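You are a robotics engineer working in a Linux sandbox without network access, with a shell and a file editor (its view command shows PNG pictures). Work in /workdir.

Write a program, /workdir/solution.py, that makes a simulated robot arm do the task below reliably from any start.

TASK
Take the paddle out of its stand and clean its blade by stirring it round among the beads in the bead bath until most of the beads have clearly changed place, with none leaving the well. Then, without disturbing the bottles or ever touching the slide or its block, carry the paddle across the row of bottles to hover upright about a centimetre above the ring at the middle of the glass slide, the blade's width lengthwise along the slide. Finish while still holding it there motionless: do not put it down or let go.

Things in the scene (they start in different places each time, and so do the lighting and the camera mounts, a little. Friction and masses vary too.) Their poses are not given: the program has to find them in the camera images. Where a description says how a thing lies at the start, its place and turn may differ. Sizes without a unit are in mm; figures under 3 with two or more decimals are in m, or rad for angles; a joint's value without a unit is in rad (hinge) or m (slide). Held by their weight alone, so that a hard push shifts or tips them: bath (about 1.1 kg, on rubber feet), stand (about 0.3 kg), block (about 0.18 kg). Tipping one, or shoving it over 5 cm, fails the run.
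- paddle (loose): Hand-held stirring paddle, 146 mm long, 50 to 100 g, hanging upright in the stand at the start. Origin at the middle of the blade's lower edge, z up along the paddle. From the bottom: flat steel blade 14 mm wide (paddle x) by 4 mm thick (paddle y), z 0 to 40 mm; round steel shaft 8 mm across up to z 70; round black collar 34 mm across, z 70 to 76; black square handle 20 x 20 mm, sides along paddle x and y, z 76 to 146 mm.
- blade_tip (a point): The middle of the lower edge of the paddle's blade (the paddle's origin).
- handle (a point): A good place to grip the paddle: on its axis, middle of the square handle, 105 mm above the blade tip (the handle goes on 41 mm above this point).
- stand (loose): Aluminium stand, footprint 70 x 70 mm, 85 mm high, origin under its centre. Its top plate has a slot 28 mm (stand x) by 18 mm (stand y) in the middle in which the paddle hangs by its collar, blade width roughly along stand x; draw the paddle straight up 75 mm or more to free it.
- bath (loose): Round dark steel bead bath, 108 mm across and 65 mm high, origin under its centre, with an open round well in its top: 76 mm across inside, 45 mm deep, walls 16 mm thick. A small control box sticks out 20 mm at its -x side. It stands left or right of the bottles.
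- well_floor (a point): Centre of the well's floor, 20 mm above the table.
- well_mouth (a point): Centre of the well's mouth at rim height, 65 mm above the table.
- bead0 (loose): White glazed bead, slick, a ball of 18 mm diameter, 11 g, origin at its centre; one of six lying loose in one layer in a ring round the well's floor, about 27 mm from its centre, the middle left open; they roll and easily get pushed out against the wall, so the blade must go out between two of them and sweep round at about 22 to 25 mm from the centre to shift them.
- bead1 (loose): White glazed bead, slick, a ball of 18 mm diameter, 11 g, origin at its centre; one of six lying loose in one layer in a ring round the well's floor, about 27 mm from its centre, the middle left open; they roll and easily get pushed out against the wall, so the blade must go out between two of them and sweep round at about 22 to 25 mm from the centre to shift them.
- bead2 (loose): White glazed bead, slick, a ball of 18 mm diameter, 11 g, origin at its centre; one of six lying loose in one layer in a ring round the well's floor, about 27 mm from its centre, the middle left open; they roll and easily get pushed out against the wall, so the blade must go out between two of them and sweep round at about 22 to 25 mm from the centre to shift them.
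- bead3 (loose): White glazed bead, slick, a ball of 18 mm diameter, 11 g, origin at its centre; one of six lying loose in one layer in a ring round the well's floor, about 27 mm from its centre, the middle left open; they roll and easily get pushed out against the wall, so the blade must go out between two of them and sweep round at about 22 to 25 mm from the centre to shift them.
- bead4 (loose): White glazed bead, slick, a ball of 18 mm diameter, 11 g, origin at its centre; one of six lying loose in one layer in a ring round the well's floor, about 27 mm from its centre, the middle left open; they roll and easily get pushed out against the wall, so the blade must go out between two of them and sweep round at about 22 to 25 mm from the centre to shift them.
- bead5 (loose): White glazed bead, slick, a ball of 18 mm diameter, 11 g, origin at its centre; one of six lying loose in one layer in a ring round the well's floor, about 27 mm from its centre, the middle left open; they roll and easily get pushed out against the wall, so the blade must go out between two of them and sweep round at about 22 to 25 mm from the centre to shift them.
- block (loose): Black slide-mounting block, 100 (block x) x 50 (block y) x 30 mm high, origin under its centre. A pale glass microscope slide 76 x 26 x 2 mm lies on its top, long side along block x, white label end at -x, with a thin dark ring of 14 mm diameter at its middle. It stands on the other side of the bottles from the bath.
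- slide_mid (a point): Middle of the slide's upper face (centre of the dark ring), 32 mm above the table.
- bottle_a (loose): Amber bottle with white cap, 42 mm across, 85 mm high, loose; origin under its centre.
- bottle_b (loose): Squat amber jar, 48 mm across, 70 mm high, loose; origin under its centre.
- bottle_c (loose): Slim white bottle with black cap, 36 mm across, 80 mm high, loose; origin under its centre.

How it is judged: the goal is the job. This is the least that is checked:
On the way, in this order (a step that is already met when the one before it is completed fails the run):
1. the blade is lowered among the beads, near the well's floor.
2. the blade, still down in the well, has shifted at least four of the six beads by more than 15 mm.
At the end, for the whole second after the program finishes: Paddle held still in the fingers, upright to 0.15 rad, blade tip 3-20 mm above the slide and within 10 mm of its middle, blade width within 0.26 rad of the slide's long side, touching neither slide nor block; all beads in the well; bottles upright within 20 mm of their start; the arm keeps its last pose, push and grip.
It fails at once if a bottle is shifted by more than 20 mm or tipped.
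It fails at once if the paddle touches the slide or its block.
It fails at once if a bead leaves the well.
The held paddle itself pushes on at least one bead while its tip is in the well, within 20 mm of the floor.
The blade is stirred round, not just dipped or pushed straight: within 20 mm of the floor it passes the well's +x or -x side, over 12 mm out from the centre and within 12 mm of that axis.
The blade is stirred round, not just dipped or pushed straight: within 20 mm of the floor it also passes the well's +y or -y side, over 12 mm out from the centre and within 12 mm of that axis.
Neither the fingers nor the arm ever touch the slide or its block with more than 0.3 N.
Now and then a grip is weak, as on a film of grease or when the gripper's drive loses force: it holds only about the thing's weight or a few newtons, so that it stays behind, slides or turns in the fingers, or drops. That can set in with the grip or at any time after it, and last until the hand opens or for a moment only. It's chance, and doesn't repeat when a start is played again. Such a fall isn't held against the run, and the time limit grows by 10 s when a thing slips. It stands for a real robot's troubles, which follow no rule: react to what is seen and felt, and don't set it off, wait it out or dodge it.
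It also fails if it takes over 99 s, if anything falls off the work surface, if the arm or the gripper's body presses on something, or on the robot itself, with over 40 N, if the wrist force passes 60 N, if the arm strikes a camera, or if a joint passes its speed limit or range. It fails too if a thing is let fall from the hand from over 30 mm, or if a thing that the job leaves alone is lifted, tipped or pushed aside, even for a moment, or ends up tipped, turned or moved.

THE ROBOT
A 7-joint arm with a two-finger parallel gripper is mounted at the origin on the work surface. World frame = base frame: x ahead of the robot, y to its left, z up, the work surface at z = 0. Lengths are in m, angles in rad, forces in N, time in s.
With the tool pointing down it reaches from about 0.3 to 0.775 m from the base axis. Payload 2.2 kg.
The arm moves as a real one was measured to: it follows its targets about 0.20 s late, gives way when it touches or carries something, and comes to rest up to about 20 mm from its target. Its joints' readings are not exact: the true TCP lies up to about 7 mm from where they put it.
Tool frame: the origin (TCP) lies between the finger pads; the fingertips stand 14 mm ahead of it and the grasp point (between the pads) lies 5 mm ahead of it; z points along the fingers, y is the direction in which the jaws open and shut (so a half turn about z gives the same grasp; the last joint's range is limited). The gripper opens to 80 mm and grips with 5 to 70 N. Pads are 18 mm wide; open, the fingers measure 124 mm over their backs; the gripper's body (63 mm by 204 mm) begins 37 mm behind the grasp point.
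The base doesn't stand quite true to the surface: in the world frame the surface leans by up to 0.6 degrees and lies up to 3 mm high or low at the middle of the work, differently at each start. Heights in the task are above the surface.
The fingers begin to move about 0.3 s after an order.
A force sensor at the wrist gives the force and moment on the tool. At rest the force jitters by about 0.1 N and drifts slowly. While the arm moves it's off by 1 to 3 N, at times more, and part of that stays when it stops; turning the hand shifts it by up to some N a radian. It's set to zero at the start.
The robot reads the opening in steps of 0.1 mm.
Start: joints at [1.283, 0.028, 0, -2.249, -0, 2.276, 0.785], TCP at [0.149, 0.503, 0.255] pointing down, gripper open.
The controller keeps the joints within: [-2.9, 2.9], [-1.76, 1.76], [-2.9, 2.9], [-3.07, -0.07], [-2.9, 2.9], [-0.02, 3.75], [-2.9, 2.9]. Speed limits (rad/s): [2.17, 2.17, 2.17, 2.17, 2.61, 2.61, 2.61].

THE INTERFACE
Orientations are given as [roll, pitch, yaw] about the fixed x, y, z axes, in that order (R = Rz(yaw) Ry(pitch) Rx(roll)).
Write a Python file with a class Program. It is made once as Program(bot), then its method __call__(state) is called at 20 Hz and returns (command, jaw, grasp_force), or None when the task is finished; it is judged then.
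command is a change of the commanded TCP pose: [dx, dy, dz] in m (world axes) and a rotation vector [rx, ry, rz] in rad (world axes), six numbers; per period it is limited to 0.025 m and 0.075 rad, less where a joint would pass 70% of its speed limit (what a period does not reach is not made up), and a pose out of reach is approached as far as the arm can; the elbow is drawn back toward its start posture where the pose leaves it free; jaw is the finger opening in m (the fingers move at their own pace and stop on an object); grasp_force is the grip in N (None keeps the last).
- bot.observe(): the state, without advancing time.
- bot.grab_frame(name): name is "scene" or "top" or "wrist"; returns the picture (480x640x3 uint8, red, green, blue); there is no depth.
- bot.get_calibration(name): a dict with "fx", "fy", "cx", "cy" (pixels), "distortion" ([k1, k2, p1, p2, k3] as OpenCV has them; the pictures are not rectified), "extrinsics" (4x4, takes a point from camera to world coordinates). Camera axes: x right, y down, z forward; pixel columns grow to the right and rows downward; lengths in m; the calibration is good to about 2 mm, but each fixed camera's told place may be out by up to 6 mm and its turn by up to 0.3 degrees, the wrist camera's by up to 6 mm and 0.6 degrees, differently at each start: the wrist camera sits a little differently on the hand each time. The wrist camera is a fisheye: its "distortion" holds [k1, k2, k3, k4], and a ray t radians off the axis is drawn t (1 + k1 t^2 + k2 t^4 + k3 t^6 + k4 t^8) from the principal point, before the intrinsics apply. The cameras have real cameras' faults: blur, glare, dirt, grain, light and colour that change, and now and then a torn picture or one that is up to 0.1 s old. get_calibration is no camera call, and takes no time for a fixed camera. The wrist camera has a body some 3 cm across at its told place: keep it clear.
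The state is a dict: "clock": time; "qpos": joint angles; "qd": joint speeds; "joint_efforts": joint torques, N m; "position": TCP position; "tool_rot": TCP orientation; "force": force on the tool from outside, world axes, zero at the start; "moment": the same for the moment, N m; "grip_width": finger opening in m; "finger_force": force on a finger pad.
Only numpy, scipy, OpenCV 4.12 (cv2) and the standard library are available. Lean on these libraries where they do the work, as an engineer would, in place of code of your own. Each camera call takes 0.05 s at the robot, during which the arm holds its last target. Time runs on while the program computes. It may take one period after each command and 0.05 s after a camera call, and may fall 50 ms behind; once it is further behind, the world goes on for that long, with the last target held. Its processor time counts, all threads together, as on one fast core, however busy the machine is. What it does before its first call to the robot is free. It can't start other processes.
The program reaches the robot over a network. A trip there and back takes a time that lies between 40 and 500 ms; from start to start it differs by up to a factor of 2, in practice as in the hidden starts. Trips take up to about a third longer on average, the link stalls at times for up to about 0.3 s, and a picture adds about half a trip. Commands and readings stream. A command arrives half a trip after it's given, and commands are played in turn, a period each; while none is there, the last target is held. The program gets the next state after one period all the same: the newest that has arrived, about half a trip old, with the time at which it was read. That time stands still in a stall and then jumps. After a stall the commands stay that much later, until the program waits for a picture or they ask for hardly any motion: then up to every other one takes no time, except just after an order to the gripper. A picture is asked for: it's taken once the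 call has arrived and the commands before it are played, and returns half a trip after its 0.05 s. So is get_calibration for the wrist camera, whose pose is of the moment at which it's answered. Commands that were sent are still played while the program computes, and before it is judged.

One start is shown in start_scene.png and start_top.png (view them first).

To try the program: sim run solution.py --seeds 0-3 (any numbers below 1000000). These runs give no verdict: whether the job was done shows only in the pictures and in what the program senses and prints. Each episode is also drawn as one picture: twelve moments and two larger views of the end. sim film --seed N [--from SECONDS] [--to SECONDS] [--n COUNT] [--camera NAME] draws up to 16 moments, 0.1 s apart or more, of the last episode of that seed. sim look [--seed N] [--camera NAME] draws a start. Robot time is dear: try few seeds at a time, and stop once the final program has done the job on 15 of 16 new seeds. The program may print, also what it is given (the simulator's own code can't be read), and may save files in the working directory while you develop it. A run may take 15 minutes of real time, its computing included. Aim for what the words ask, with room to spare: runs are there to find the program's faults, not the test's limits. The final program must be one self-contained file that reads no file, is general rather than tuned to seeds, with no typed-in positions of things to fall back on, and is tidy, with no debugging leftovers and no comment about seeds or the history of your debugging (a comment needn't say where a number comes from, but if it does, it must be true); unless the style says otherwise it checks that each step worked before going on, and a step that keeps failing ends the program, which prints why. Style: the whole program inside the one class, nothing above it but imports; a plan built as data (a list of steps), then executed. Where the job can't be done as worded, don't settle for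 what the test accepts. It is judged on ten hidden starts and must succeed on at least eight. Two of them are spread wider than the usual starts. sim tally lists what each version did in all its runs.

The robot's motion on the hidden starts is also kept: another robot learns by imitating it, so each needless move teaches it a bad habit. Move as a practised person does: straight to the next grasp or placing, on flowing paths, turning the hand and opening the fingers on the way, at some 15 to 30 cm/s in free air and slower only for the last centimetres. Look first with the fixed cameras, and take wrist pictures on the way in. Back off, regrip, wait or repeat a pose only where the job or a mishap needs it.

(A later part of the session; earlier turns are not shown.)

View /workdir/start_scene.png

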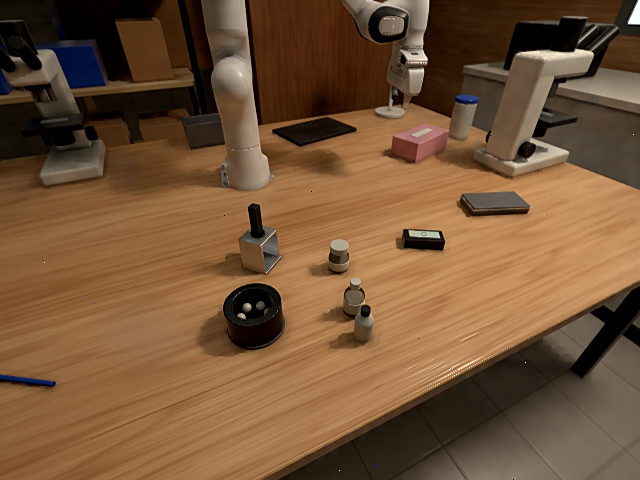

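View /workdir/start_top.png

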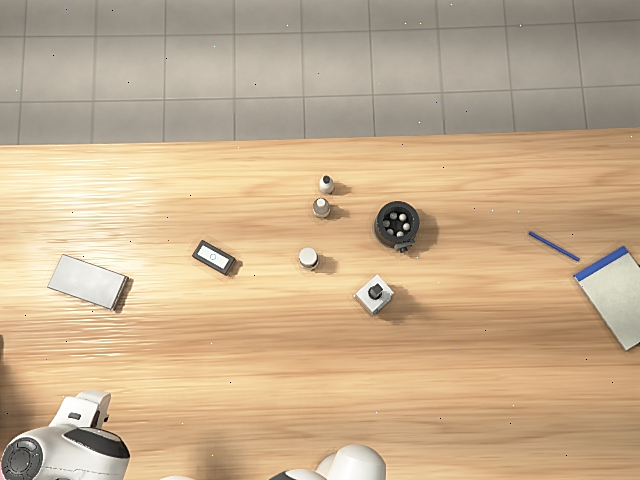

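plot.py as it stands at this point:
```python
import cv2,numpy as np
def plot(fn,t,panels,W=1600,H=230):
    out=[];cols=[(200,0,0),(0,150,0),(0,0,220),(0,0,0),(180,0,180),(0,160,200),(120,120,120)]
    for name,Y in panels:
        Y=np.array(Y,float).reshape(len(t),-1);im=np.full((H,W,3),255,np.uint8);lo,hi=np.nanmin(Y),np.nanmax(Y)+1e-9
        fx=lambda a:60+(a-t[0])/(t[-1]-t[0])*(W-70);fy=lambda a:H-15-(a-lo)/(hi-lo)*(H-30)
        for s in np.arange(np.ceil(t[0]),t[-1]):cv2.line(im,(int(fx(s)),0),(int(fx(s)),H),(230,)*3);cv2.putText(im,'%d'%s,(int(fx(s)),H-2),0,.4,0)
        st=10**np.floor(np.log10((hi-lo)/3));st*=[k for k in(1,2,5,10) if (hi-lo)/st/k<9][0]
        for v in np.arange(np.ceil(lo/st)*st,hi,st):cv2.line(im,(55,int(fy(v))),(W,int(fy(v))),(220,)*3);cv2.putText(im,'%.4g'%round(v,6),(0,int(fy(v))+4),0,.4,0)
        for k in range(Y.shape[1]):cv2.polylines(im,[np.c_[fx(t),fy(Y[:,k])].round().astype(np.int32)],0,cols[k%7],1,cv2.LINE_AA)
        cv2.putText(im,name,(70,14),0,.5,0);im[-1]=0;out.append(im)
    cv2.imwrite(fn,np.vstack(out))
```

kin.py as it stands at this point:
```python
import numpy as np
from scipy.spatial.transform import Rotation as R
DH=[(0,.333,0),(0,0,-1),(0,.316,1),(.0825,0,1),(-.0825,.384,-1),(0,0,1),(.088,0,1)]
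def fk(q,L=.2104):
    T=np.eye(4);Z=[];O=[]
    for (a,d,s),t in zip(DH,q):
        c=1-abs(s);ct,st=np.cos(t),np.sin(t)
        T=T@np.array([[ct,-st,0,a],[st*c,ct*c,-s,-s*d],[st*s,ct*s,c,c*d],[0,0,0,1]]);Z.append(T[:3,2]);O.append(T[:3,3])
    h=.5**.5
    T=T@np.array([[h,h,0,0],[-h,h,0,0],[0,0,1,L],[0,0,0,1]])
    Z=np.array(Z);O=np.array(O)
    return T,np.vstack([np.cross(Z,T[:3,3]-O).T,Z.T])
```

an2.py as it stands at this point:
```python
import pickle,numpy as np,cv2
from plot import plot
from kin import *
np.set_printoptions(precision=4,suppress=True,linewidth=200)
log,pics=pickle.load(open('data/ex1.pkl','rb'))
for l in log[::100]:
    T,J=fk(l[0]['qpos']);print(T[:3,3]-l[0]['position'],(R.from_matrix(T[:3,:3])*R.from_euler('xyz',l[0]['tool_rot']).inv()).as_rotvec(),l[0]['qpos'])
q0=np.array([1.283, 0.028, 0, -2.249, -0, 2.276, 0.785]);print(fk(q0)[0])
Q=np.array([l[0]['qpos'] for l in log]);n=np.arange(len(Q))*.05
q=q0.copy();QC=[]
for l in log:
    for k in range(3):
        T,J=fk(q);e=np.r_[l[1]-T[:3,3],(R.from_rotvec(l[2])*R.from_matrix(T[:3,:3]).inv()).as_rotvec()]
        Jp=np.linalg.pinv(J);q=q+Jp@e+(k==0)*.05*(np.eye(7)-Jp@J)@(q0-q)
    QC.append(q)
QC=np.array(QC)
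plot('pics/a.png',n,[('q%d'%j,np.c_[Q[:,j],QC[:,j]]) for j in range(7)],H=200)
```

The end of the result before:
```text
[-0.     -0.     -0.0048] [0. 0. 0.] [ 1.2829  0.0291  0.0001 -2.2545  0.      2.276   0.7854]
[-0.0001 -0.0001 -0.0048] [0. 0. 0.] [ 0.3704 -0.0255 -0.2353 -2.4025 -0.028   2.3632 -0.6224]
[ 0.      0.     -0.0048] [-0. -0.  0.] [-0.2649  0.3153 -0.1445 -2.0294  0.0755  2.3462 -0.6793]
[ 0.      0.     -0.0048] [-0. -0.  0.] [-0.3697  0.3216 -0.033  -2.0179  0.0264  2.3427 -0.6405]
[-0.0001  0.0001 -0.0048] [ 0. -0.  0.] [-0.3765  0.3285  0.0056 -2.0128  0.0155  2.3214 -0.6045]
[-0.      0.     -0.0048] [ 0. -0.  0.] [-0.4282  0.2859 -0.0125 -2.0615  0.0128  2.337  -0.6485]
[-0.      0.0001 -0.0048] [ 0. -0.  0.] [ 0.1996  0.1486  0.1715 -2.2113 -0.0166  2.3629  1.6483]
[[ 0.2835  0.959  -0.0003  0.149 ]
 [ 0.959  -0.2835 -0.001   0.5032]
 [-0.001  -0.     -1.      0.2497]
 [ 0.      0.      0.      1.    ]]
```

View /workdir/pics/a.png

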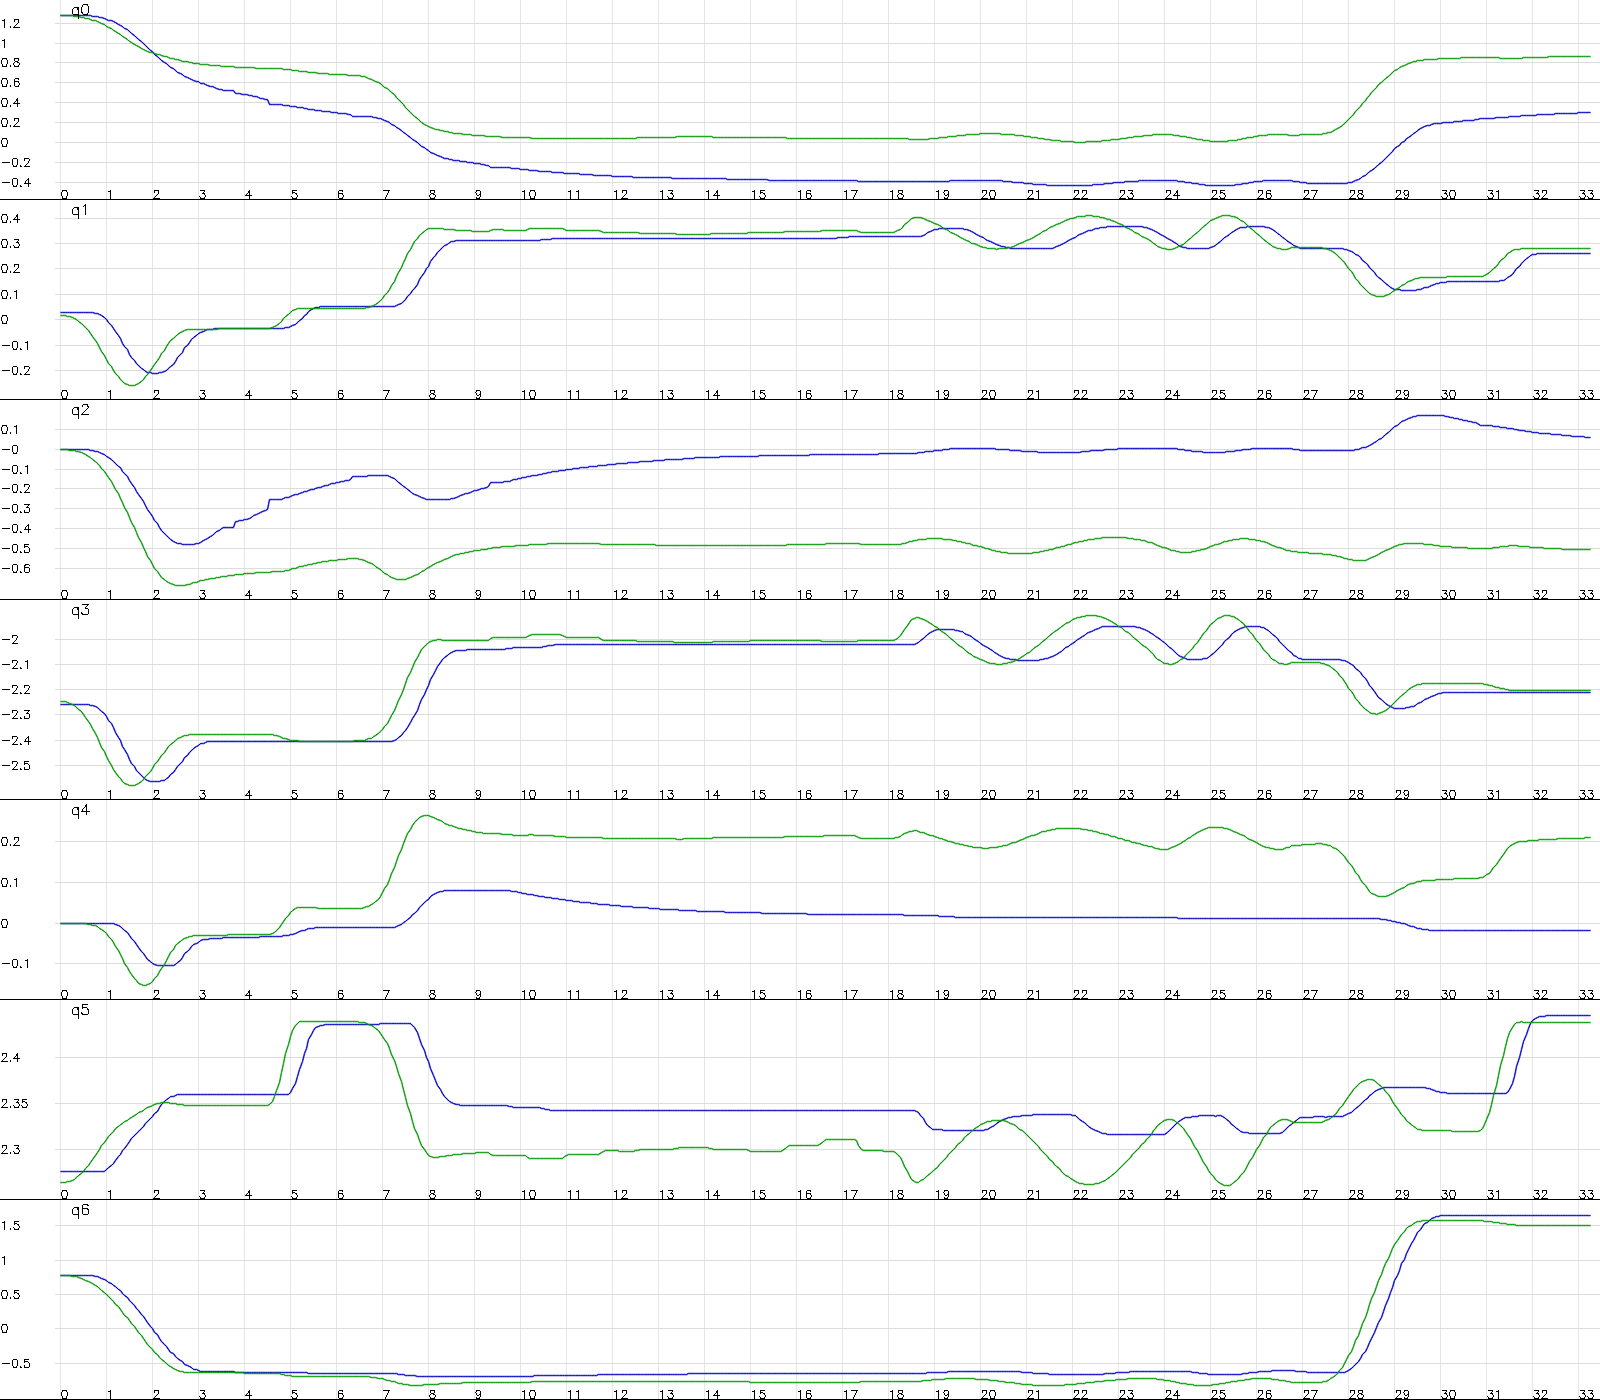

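```bash
cd /workdir; sed -i 's/L=.2104/L=.2056/' kin.py; cat > an2.py <<'E'
import pickle,numpy as np,cv2
from plot import plot
from kin import *
from scipy.optimize import least_squares
np.set_printoptions(precision=4,suppress=True,linewidth=200)
log,pics=pickle.load(open('data/ex1.pkl','rb'))
q0=np.array([1.283, 0.028, 0, -2.249, -0, 2.276, 0.785]);print(fk(q0)[0])
Q=np.array([l[0]['qpos'] for l in log]);n=np.arange(len(Q))*.05
def ik(kk):
  q=q0.copy();QC=[]
  for l in log:
    for k in range(3):
        T,J=fk(q);e=np.r_[l[1]-T[:3,3],(R.from_rotvec(l[2])*R.from_matrix(T[:3,:3]).inv()).as_rotvec()]
        Jp=np.linalg.pinv(J);q=q+Jp@e+(k==0)*kk*(np.eye(7)-Jp@J)[:,2]*-q[2]
    QC.append(q)
  return np.array(QC)
for kk in(.03,.035,.04,.045,.05,.06):
    QC=ik(kk);print(kk,np.std(QC[:-9,2]-Q[9:,2]),np.std(QC[:-9,2]-Q[9:,2]))
QC=ik(.04)
def sim(p,c,q):
    d,tau,db,b=p;c=np.interp(n-d,n,c);o=[]
    for x in c:
        e=x+b-q;q+=np.sign(e)*max(abs(e)-db,0)*(1-np.exp(-.05/tau));o.append(q)
    return np.array(o)
S=[]
for j in range(7):
    r=least_squares(lambda p:(sim(p,QC[:,j],Q[0,j])-Q[:,j]),[.3,.15,.005,0],loss='soft_l1',f_scale=.001,x_scale=[.1,.1,.005,.005]);print(j,r.x,np.median(abs(r.fun)));S.append(sim(r.x,QC[:,j],Q[0,j]))
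S=np.array(S).T
D=np.array([np.interp(n-.43,n,QC[:,j]) for j in range(7)]).T
plot('pics/a.png',n,[('q%d'%j,np.clip(np.c_[Q[:,j]-D[:,j],S[:,j]-D[:,j]],-.025,.025)) for j in range(7)],H=200)
E
python3 an2.py
```

View /workdir/pics/a.png

```text
[[ 0.2835  0.959  -0.0003  0.149 ]
 [ 0.959  -0.2835 -0.001   0.5032]
 [-0.001  -0.     -1.      0.2545]
 [ 0.      0.      0.      1.    ]]
0.03 0.01919466517485452 0.01919466517485452
0.035 0.009022804774950774 0.009022804774950774
0.04 0.014226980765982567 0.014226980765982567
0.045 0.02363278793402685 0.02363278793402685
0.05 0.03233467522161745 0.03233467522161745
0.06 0.046747768262371495 0.046747768262371495
0 [0.35   0.0255 0.0116 0.0023] 0.005303404676305329
1 [0.3583 0.118  0.018  0.0091] 0.0007972296395996337
2 [ 0.35    0.0157  0.0087 -0.0038] 0.00595212024716928
3 [ 0.2621  0.2562  0.0122 -0.0118] 0.00404935949989893
4 [ 0.359   0.0001  0.0205 -0.003 ] 0.0007071491076487448
5 [0.3167 0.1239 0.0217 0.0058] 0.00034654068147466077
6 [ 0.298   0.1019  0.0193 -0.0022] 0.0009073529737400055
scipy/optimize/_lsq/least_squares.py:235: RuntimeWarning: overflow encountered in square
  z = (f / f_scale) ** 2
/workdir/an2.py:23: RuntimeWarning: overflow encountered in scalar multiply
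  e=x+b-q;q+=np.sign(e)*max(abs(e)-db,0)*(1-np.exp(-.05/tau));o.append(q)
```

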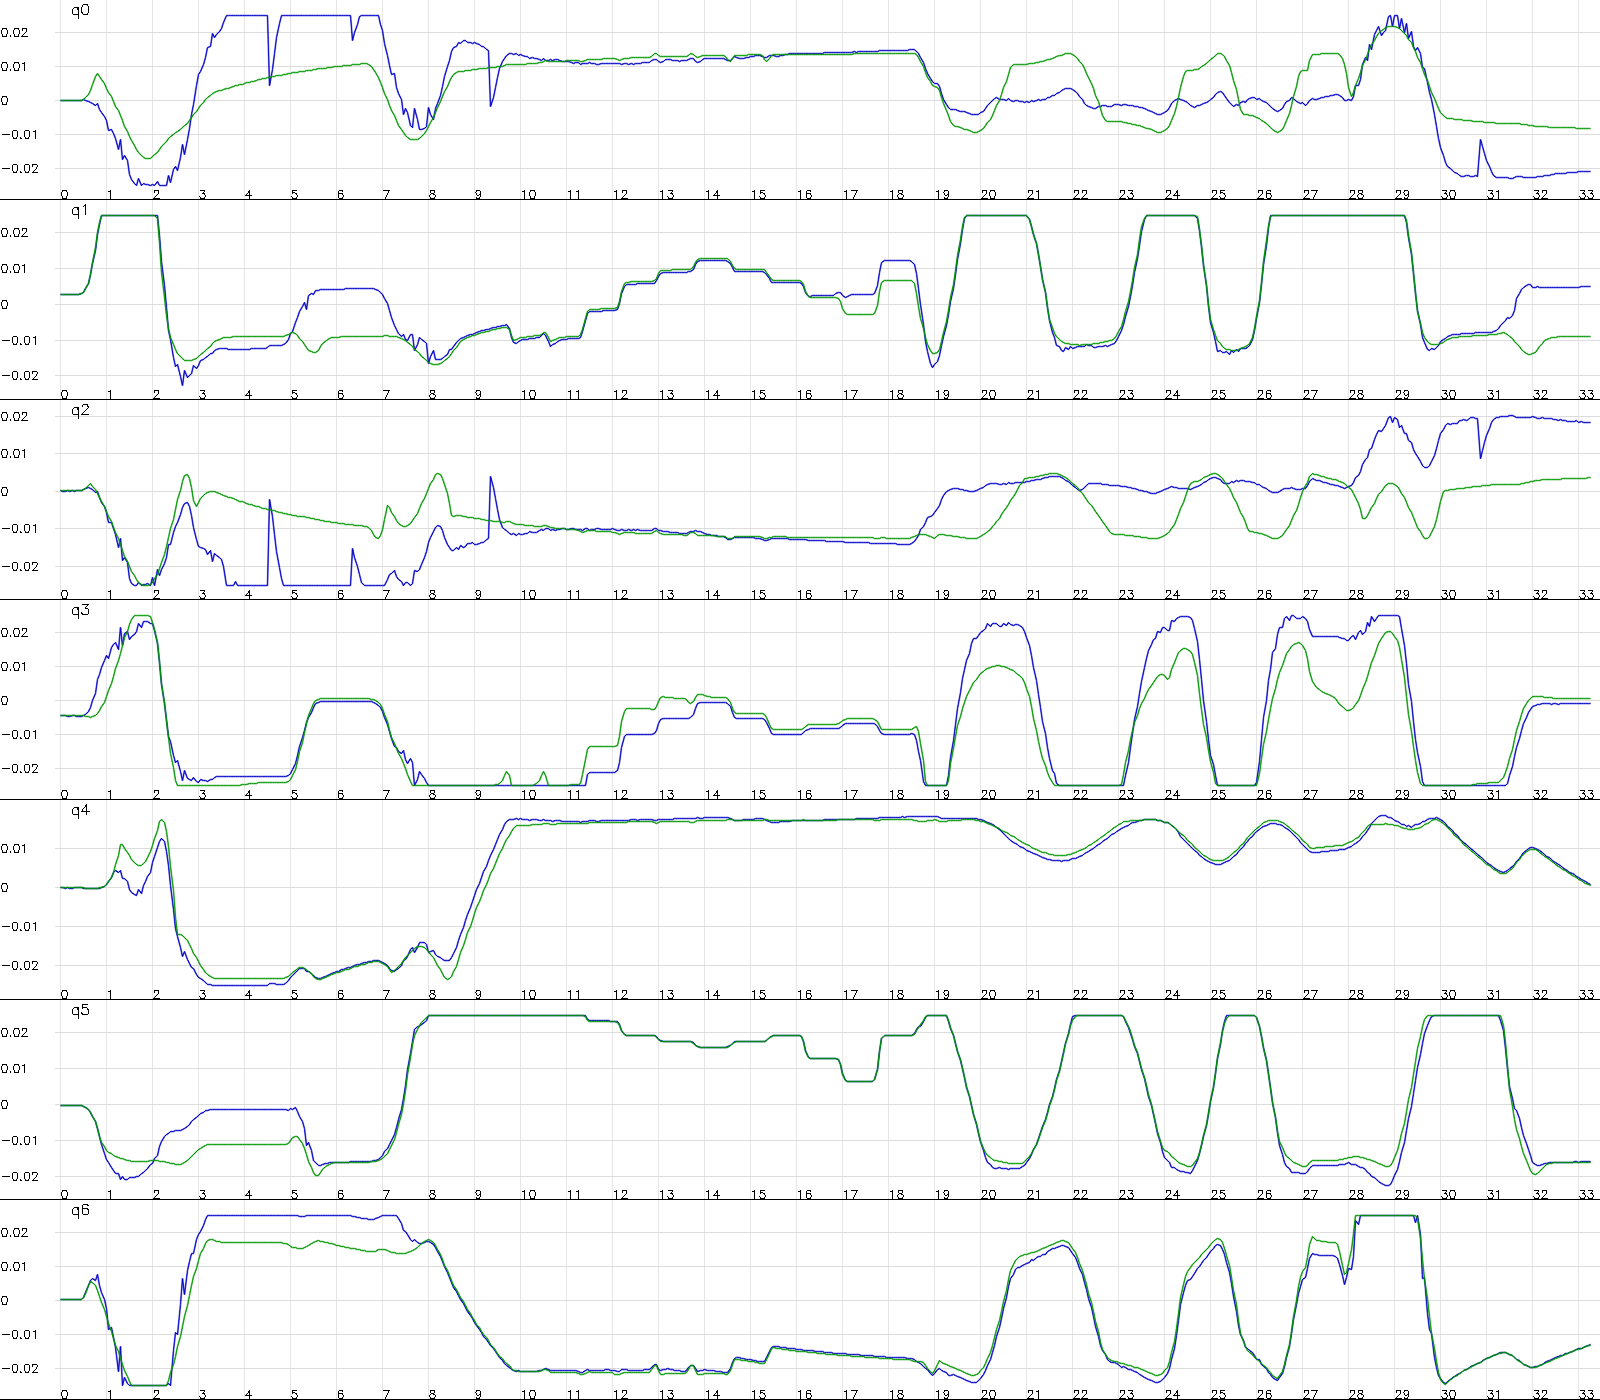

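```bash
cd /workdir; cat > an3.py <<'E'
import pickle,numpy as np,cv2
from plot import plot
from kin import *
from scipy.optimize import least_squares
np.set_printoptions(precision=4,suppress=True,linewidth=200)
log,pics=pickle.load(open('data/ex1.pkl','rb'))
q0=np.array([1.283, 0.028, 0, -2.249, -0, 2.276, 0.785])
Q=np.array([l[0]['qpos'] for l in log]);n=np.arange(len(Q))*.05;QD=np.array([l[0]['qd'] for l in log])
q=q0.copy();QC=[]
for i,l in enumerate(log):
    for k in range(3):
        T,J=fk(q);e=np.r_[l[1]-[0,0,.0005]-T[:3,3],(R.from_rotvec(l[2])*R.from_matrix(T[:3,:3]).inv()).as_rotvec(),Q[min(i+8,len(Q)-1),2]-q[2]]
        q=q+np.linalg.solve(np.vstack([J,np.eye(7)[2]]),e)
    QC.append(q)
QC=np.array(QC)
Kq=np.array([40,30,50,25,35,25,10.]);Dq=np.array([4,6,5,5,3,2,1.])
JJ=np.array([fk(q,.107)[1] for q in Q]);JT=np.array([fk(q)[1] for q in Q])
def tau(p):
    d,kx,kr,dx,dr,L,sd=p[:7];J=JJ+(JT-JJ)*L
    E=np.array([np.interp(n-d,n,QC[:,j]) for j in range(7)]).T-Q
    w=np.einsum('nij,nj->ni',J,E)*np.repeat([kx,kr],3)-np.einsum('nij,nj->ni',J,QD)*np.repeat([dx,dr],3)
    return Kq*E-sd*Dq*QD+np.einsum('nij,ni->nj',J,w)
M=(abs(QD)>.02)&(abs(QD).max(1,keepdims=True)<.35)
def res(p):
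    return ((tau(p)-np.sign(QD)*p[7:14]-p[14:])*M).ravel()
r=least_squares(res,np.r_[.25,400,15,37,2,0,1,np.ones(7)*.5,np.zeros(7)],loss='soft_l1',f_scale=.03,x_scale='jac')
print(r.x[:7],r.x[7:14],r.x[14:],np.std(r.fun),sep='\n')
t=tau(r.x)
plot('pics/a.png',n,[('q%d'%j,np.clip(np.c_[t[:,j],(np.sign(QD)*r.x[7:14]*(abs(QD)>.01)+r.x[14:])[:,j]],-2,2)) for j in range(7)],H=200)
E
python3 an3.py
```

View /workdir/pics/a.png

```text
[  0.3372 -40.7136   1.0969  -4.4026   0.0071  -0.1388   0.5634]
[0.0915 0.5035 0.0451 0.5564 0.6583 0.6303 0.1917]
[-0.0097 -0.1044 -0.0101  0.0067  0.2135 -0.1413  0.0287]
0.07545858439798489
```

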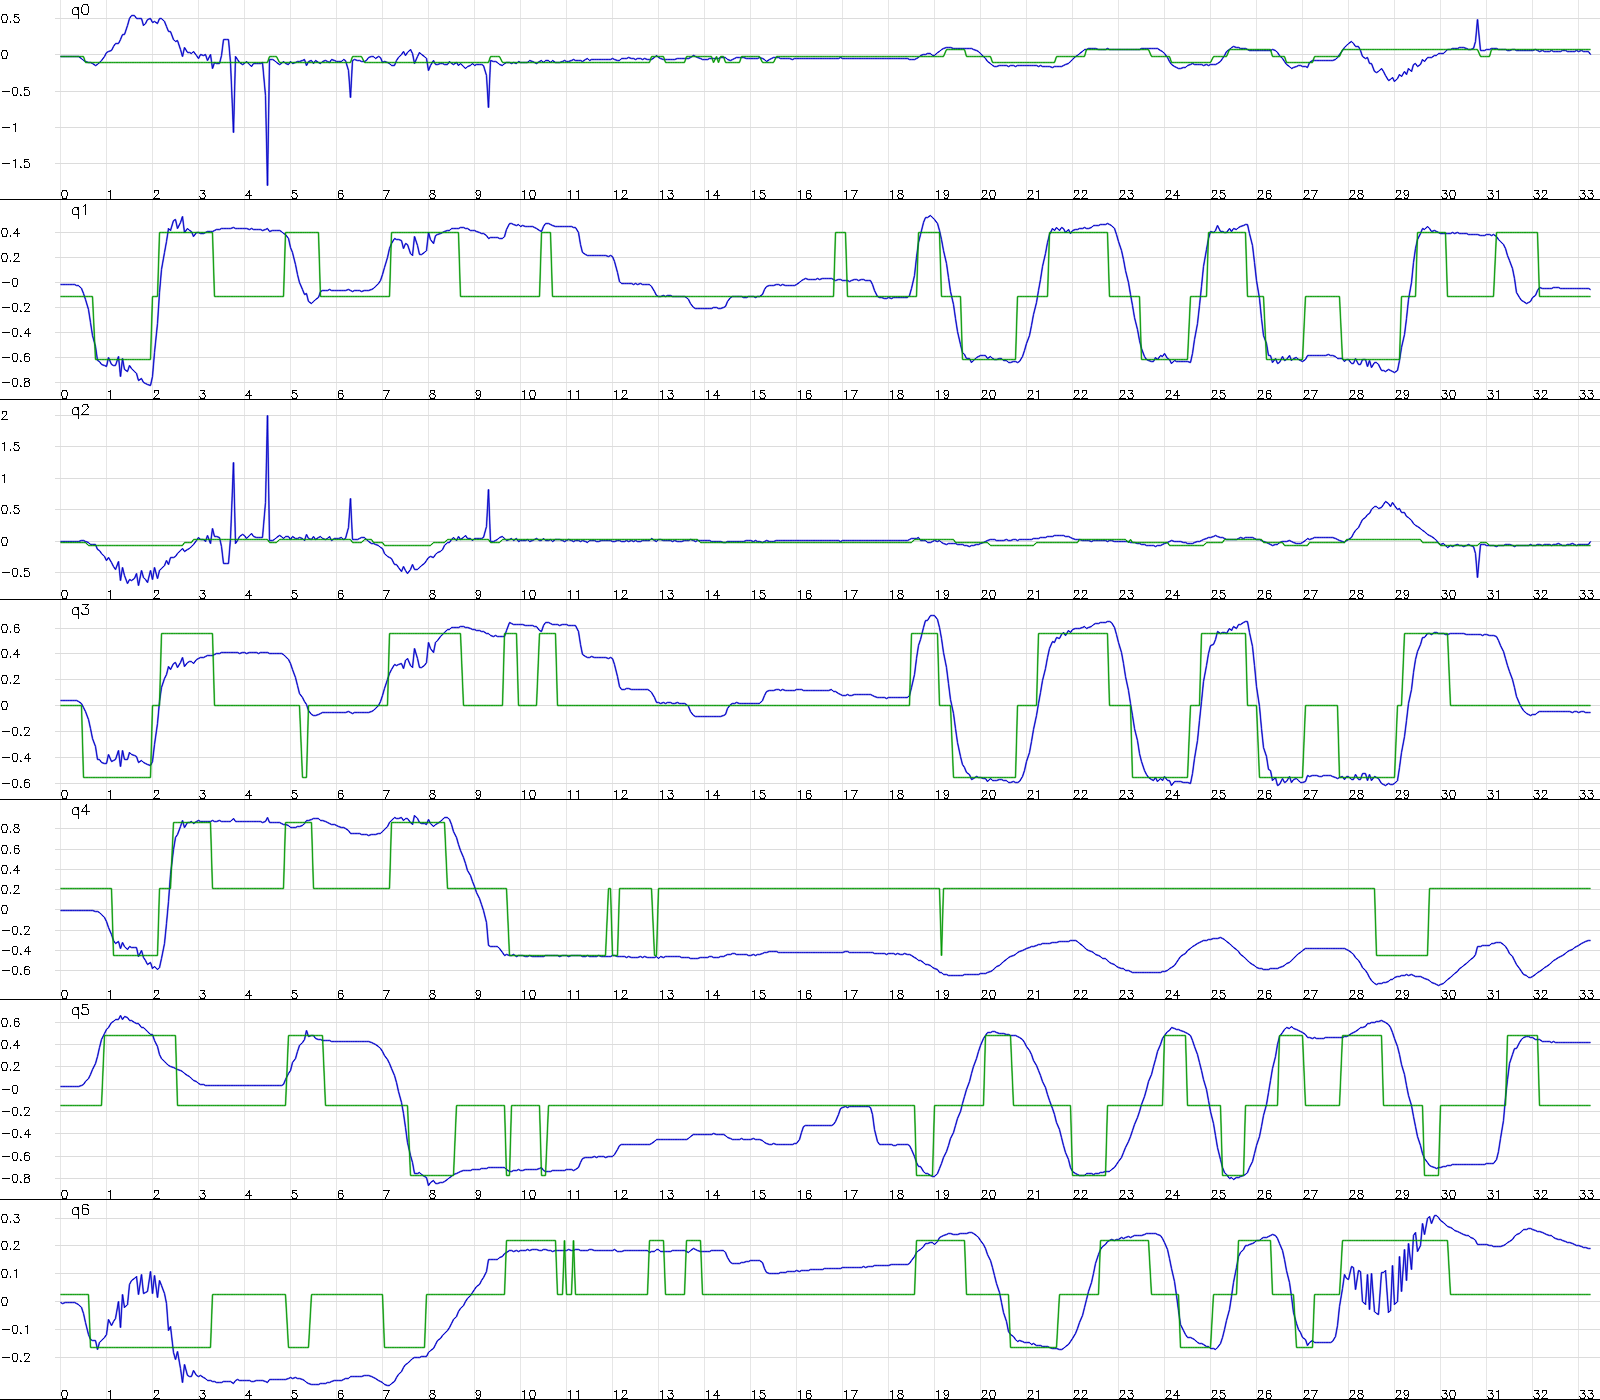

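```bash
cd /workdir; python3 - <<'E'
s=open('an3.py').read()
s=s[:s.index('def res')]+'''
def res(p):
    J=JJ+(JT-JJ)*p[5];Kd=Kq+np.einsum('nij,i,nij->nj',J,np.repeat(p[1:3],3),J)
    return ((tau(p)-np.sign(QD)*p[7:14]-p[14:])*M/Kd*30).ravel()
for k in (None,(400,15,37,2,0,1),(750,15,37,2,0,1),(400,15,37,2,1,1),(750,15,37,2,1,1)):
  x0=np.r_[.25,400,15,37,2,0,1,np.ones(7)*.5,np.zeros(7)]
  def f(p):
    if k: p[1:7]=k
    return res(p)
  r=least_squares(f,x0,loss='soft_l1',f_scale=.03,x_scale=abs(x0)+.2)
  if k: r.x[1:7]=k
  else: xx=r.x
  print(r.x[:7],r.x[7:14],r.x[14:],r.cost,sep='\\n')
r.x=xx
t=tau(r.x)
plot('pics/a.png',n,[('q%d'%j,np.clip(np.c_[t[:,j],(np.sign(QD)*r.x[7:14]*(abs(QD)>.01)+r.x[14:])[:,j]],-3,3)) for j in range(7)],H=200)
'''
open('an3.py','w').write(s)
E
python3 an3.py
```

View /workdir/pics/a.png

```text
[  0.3254 502.2635  26.4425  28.4474   1.6006  -0.2212   0.5561]
[ 0.3929  1.6713 -0.0548  0.7676  0.708   0.8033  0.4843]
[-0.0649 -2.429  -0.127   1.9316  0.254   0.4538 -0.0375]
0.6810863415047371
[  0.2866 400.      15.      37.       2.       0.       1.    ]
[ 0.3388  1.1999 -0.0344  0.694   0.6801  0.6508  0.359 ]
[-0.0575 -1.9397 -0.0909  1.5424  0.2237  0.3232 -0.0108]
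0.8473871529642933
[  0.3249 750.      15.      37.       2.       0.       1.    ]
[ 0.5141  1.6679 -0.2769  0.9827  0.6325  0.3975  0.3367]
[ 0.0055 -3.1402 -0.1224  2.6754  0.2024  0.5852 -0.0084]
0.993256146086878
[  0.2847 400.      15.      37.       2.       1.       1.    ]
[0.2463 0.9945 0.1396 0.7917 0.7244 0.5702 0.3602]
[-0.1882 -2.0358 -0.1029  1.7436  0.2228  0.526  -0.0111]
1.13296439725658
[  0.3227 750.      15.      37.       2.       1.       1.    ]
[0.3015 1.2814 0.0617 1.2131 0.6998 0.2291 0.338 ]
[-0.1948 -3.3016 -0.1163  3.0445  0.1845  0.9894 -0.0085]
1.3991348141798516
```

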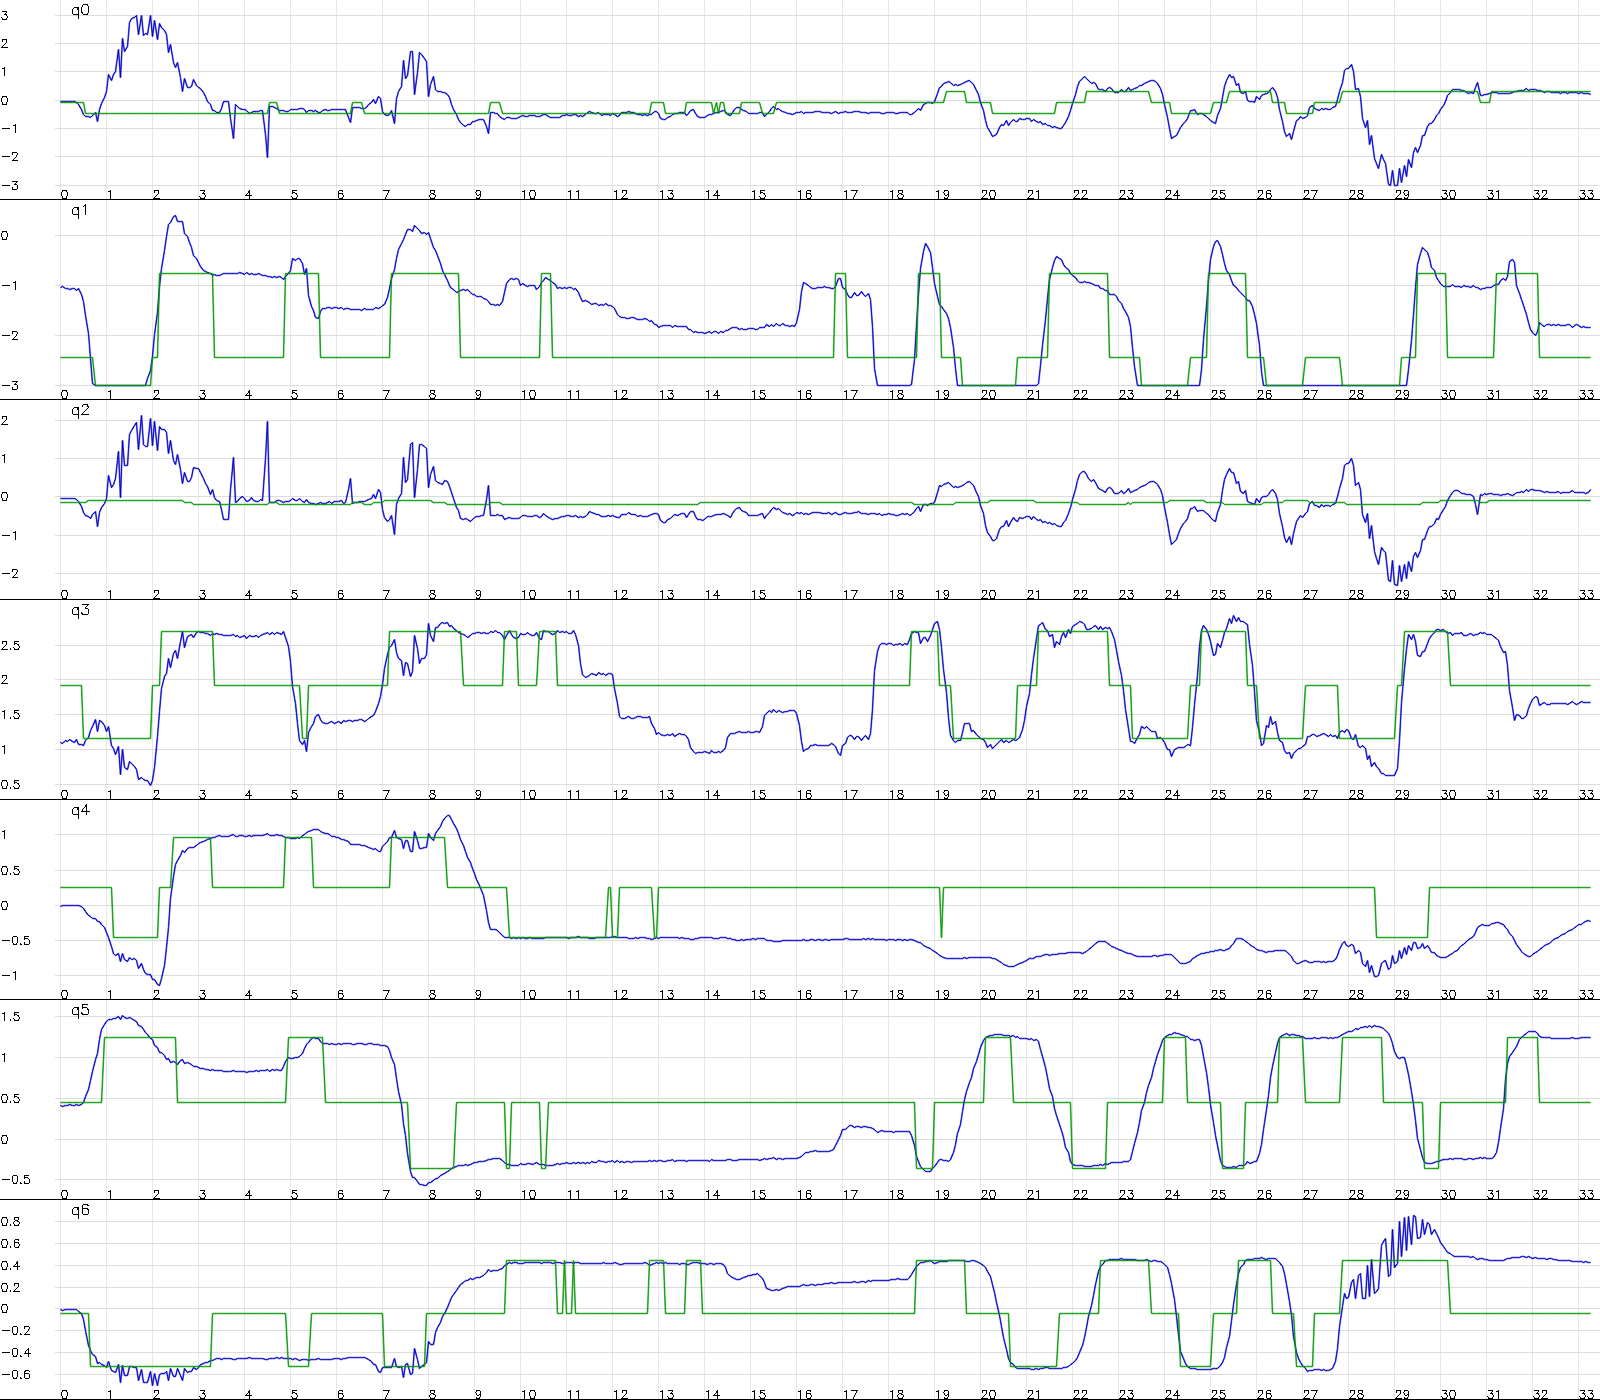

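```bash
cd /workdir; python3 - <<'E'
import pickle,cv2,numpy as np
t=[]
for i in range(12):
    d=pickle.load(open(f'data/s{i}.pkl','rb'))
    t.append(cv2.resize(d['wrist'][260:330,205:405,::-1],None,fx=4,fy=4,interpolation=cv2.INTER_CUBIC))
cv2.imwrite('pics/a.png',np.vstack([np.hstack(t[i:i+2]) for i in range(0,12,2)]))
log,pics=pickle.load(open('data/ex1.pkl','rb'))
W=[p[1][:,:,::-1] for p in pics if p[0]=='wrist']
z=lambda a:cv2.resize((255*(a/255.)**.7).astype(np.uint8),None,fx=7,fy=7,interpolation=cv2.INTER_CUBIC)
cv2.imwrite('pics/b.png',np.vstack([np.hstack([z(W[1][200:310,260:370]),z(W[2][180:290,275:385])]),np.hstack([z(W[4][170:280,260:370]),z(W[4][170:280,360:470])])]))
E
```

View /workdir/pics/a.png

View /workdir/pics/b.png

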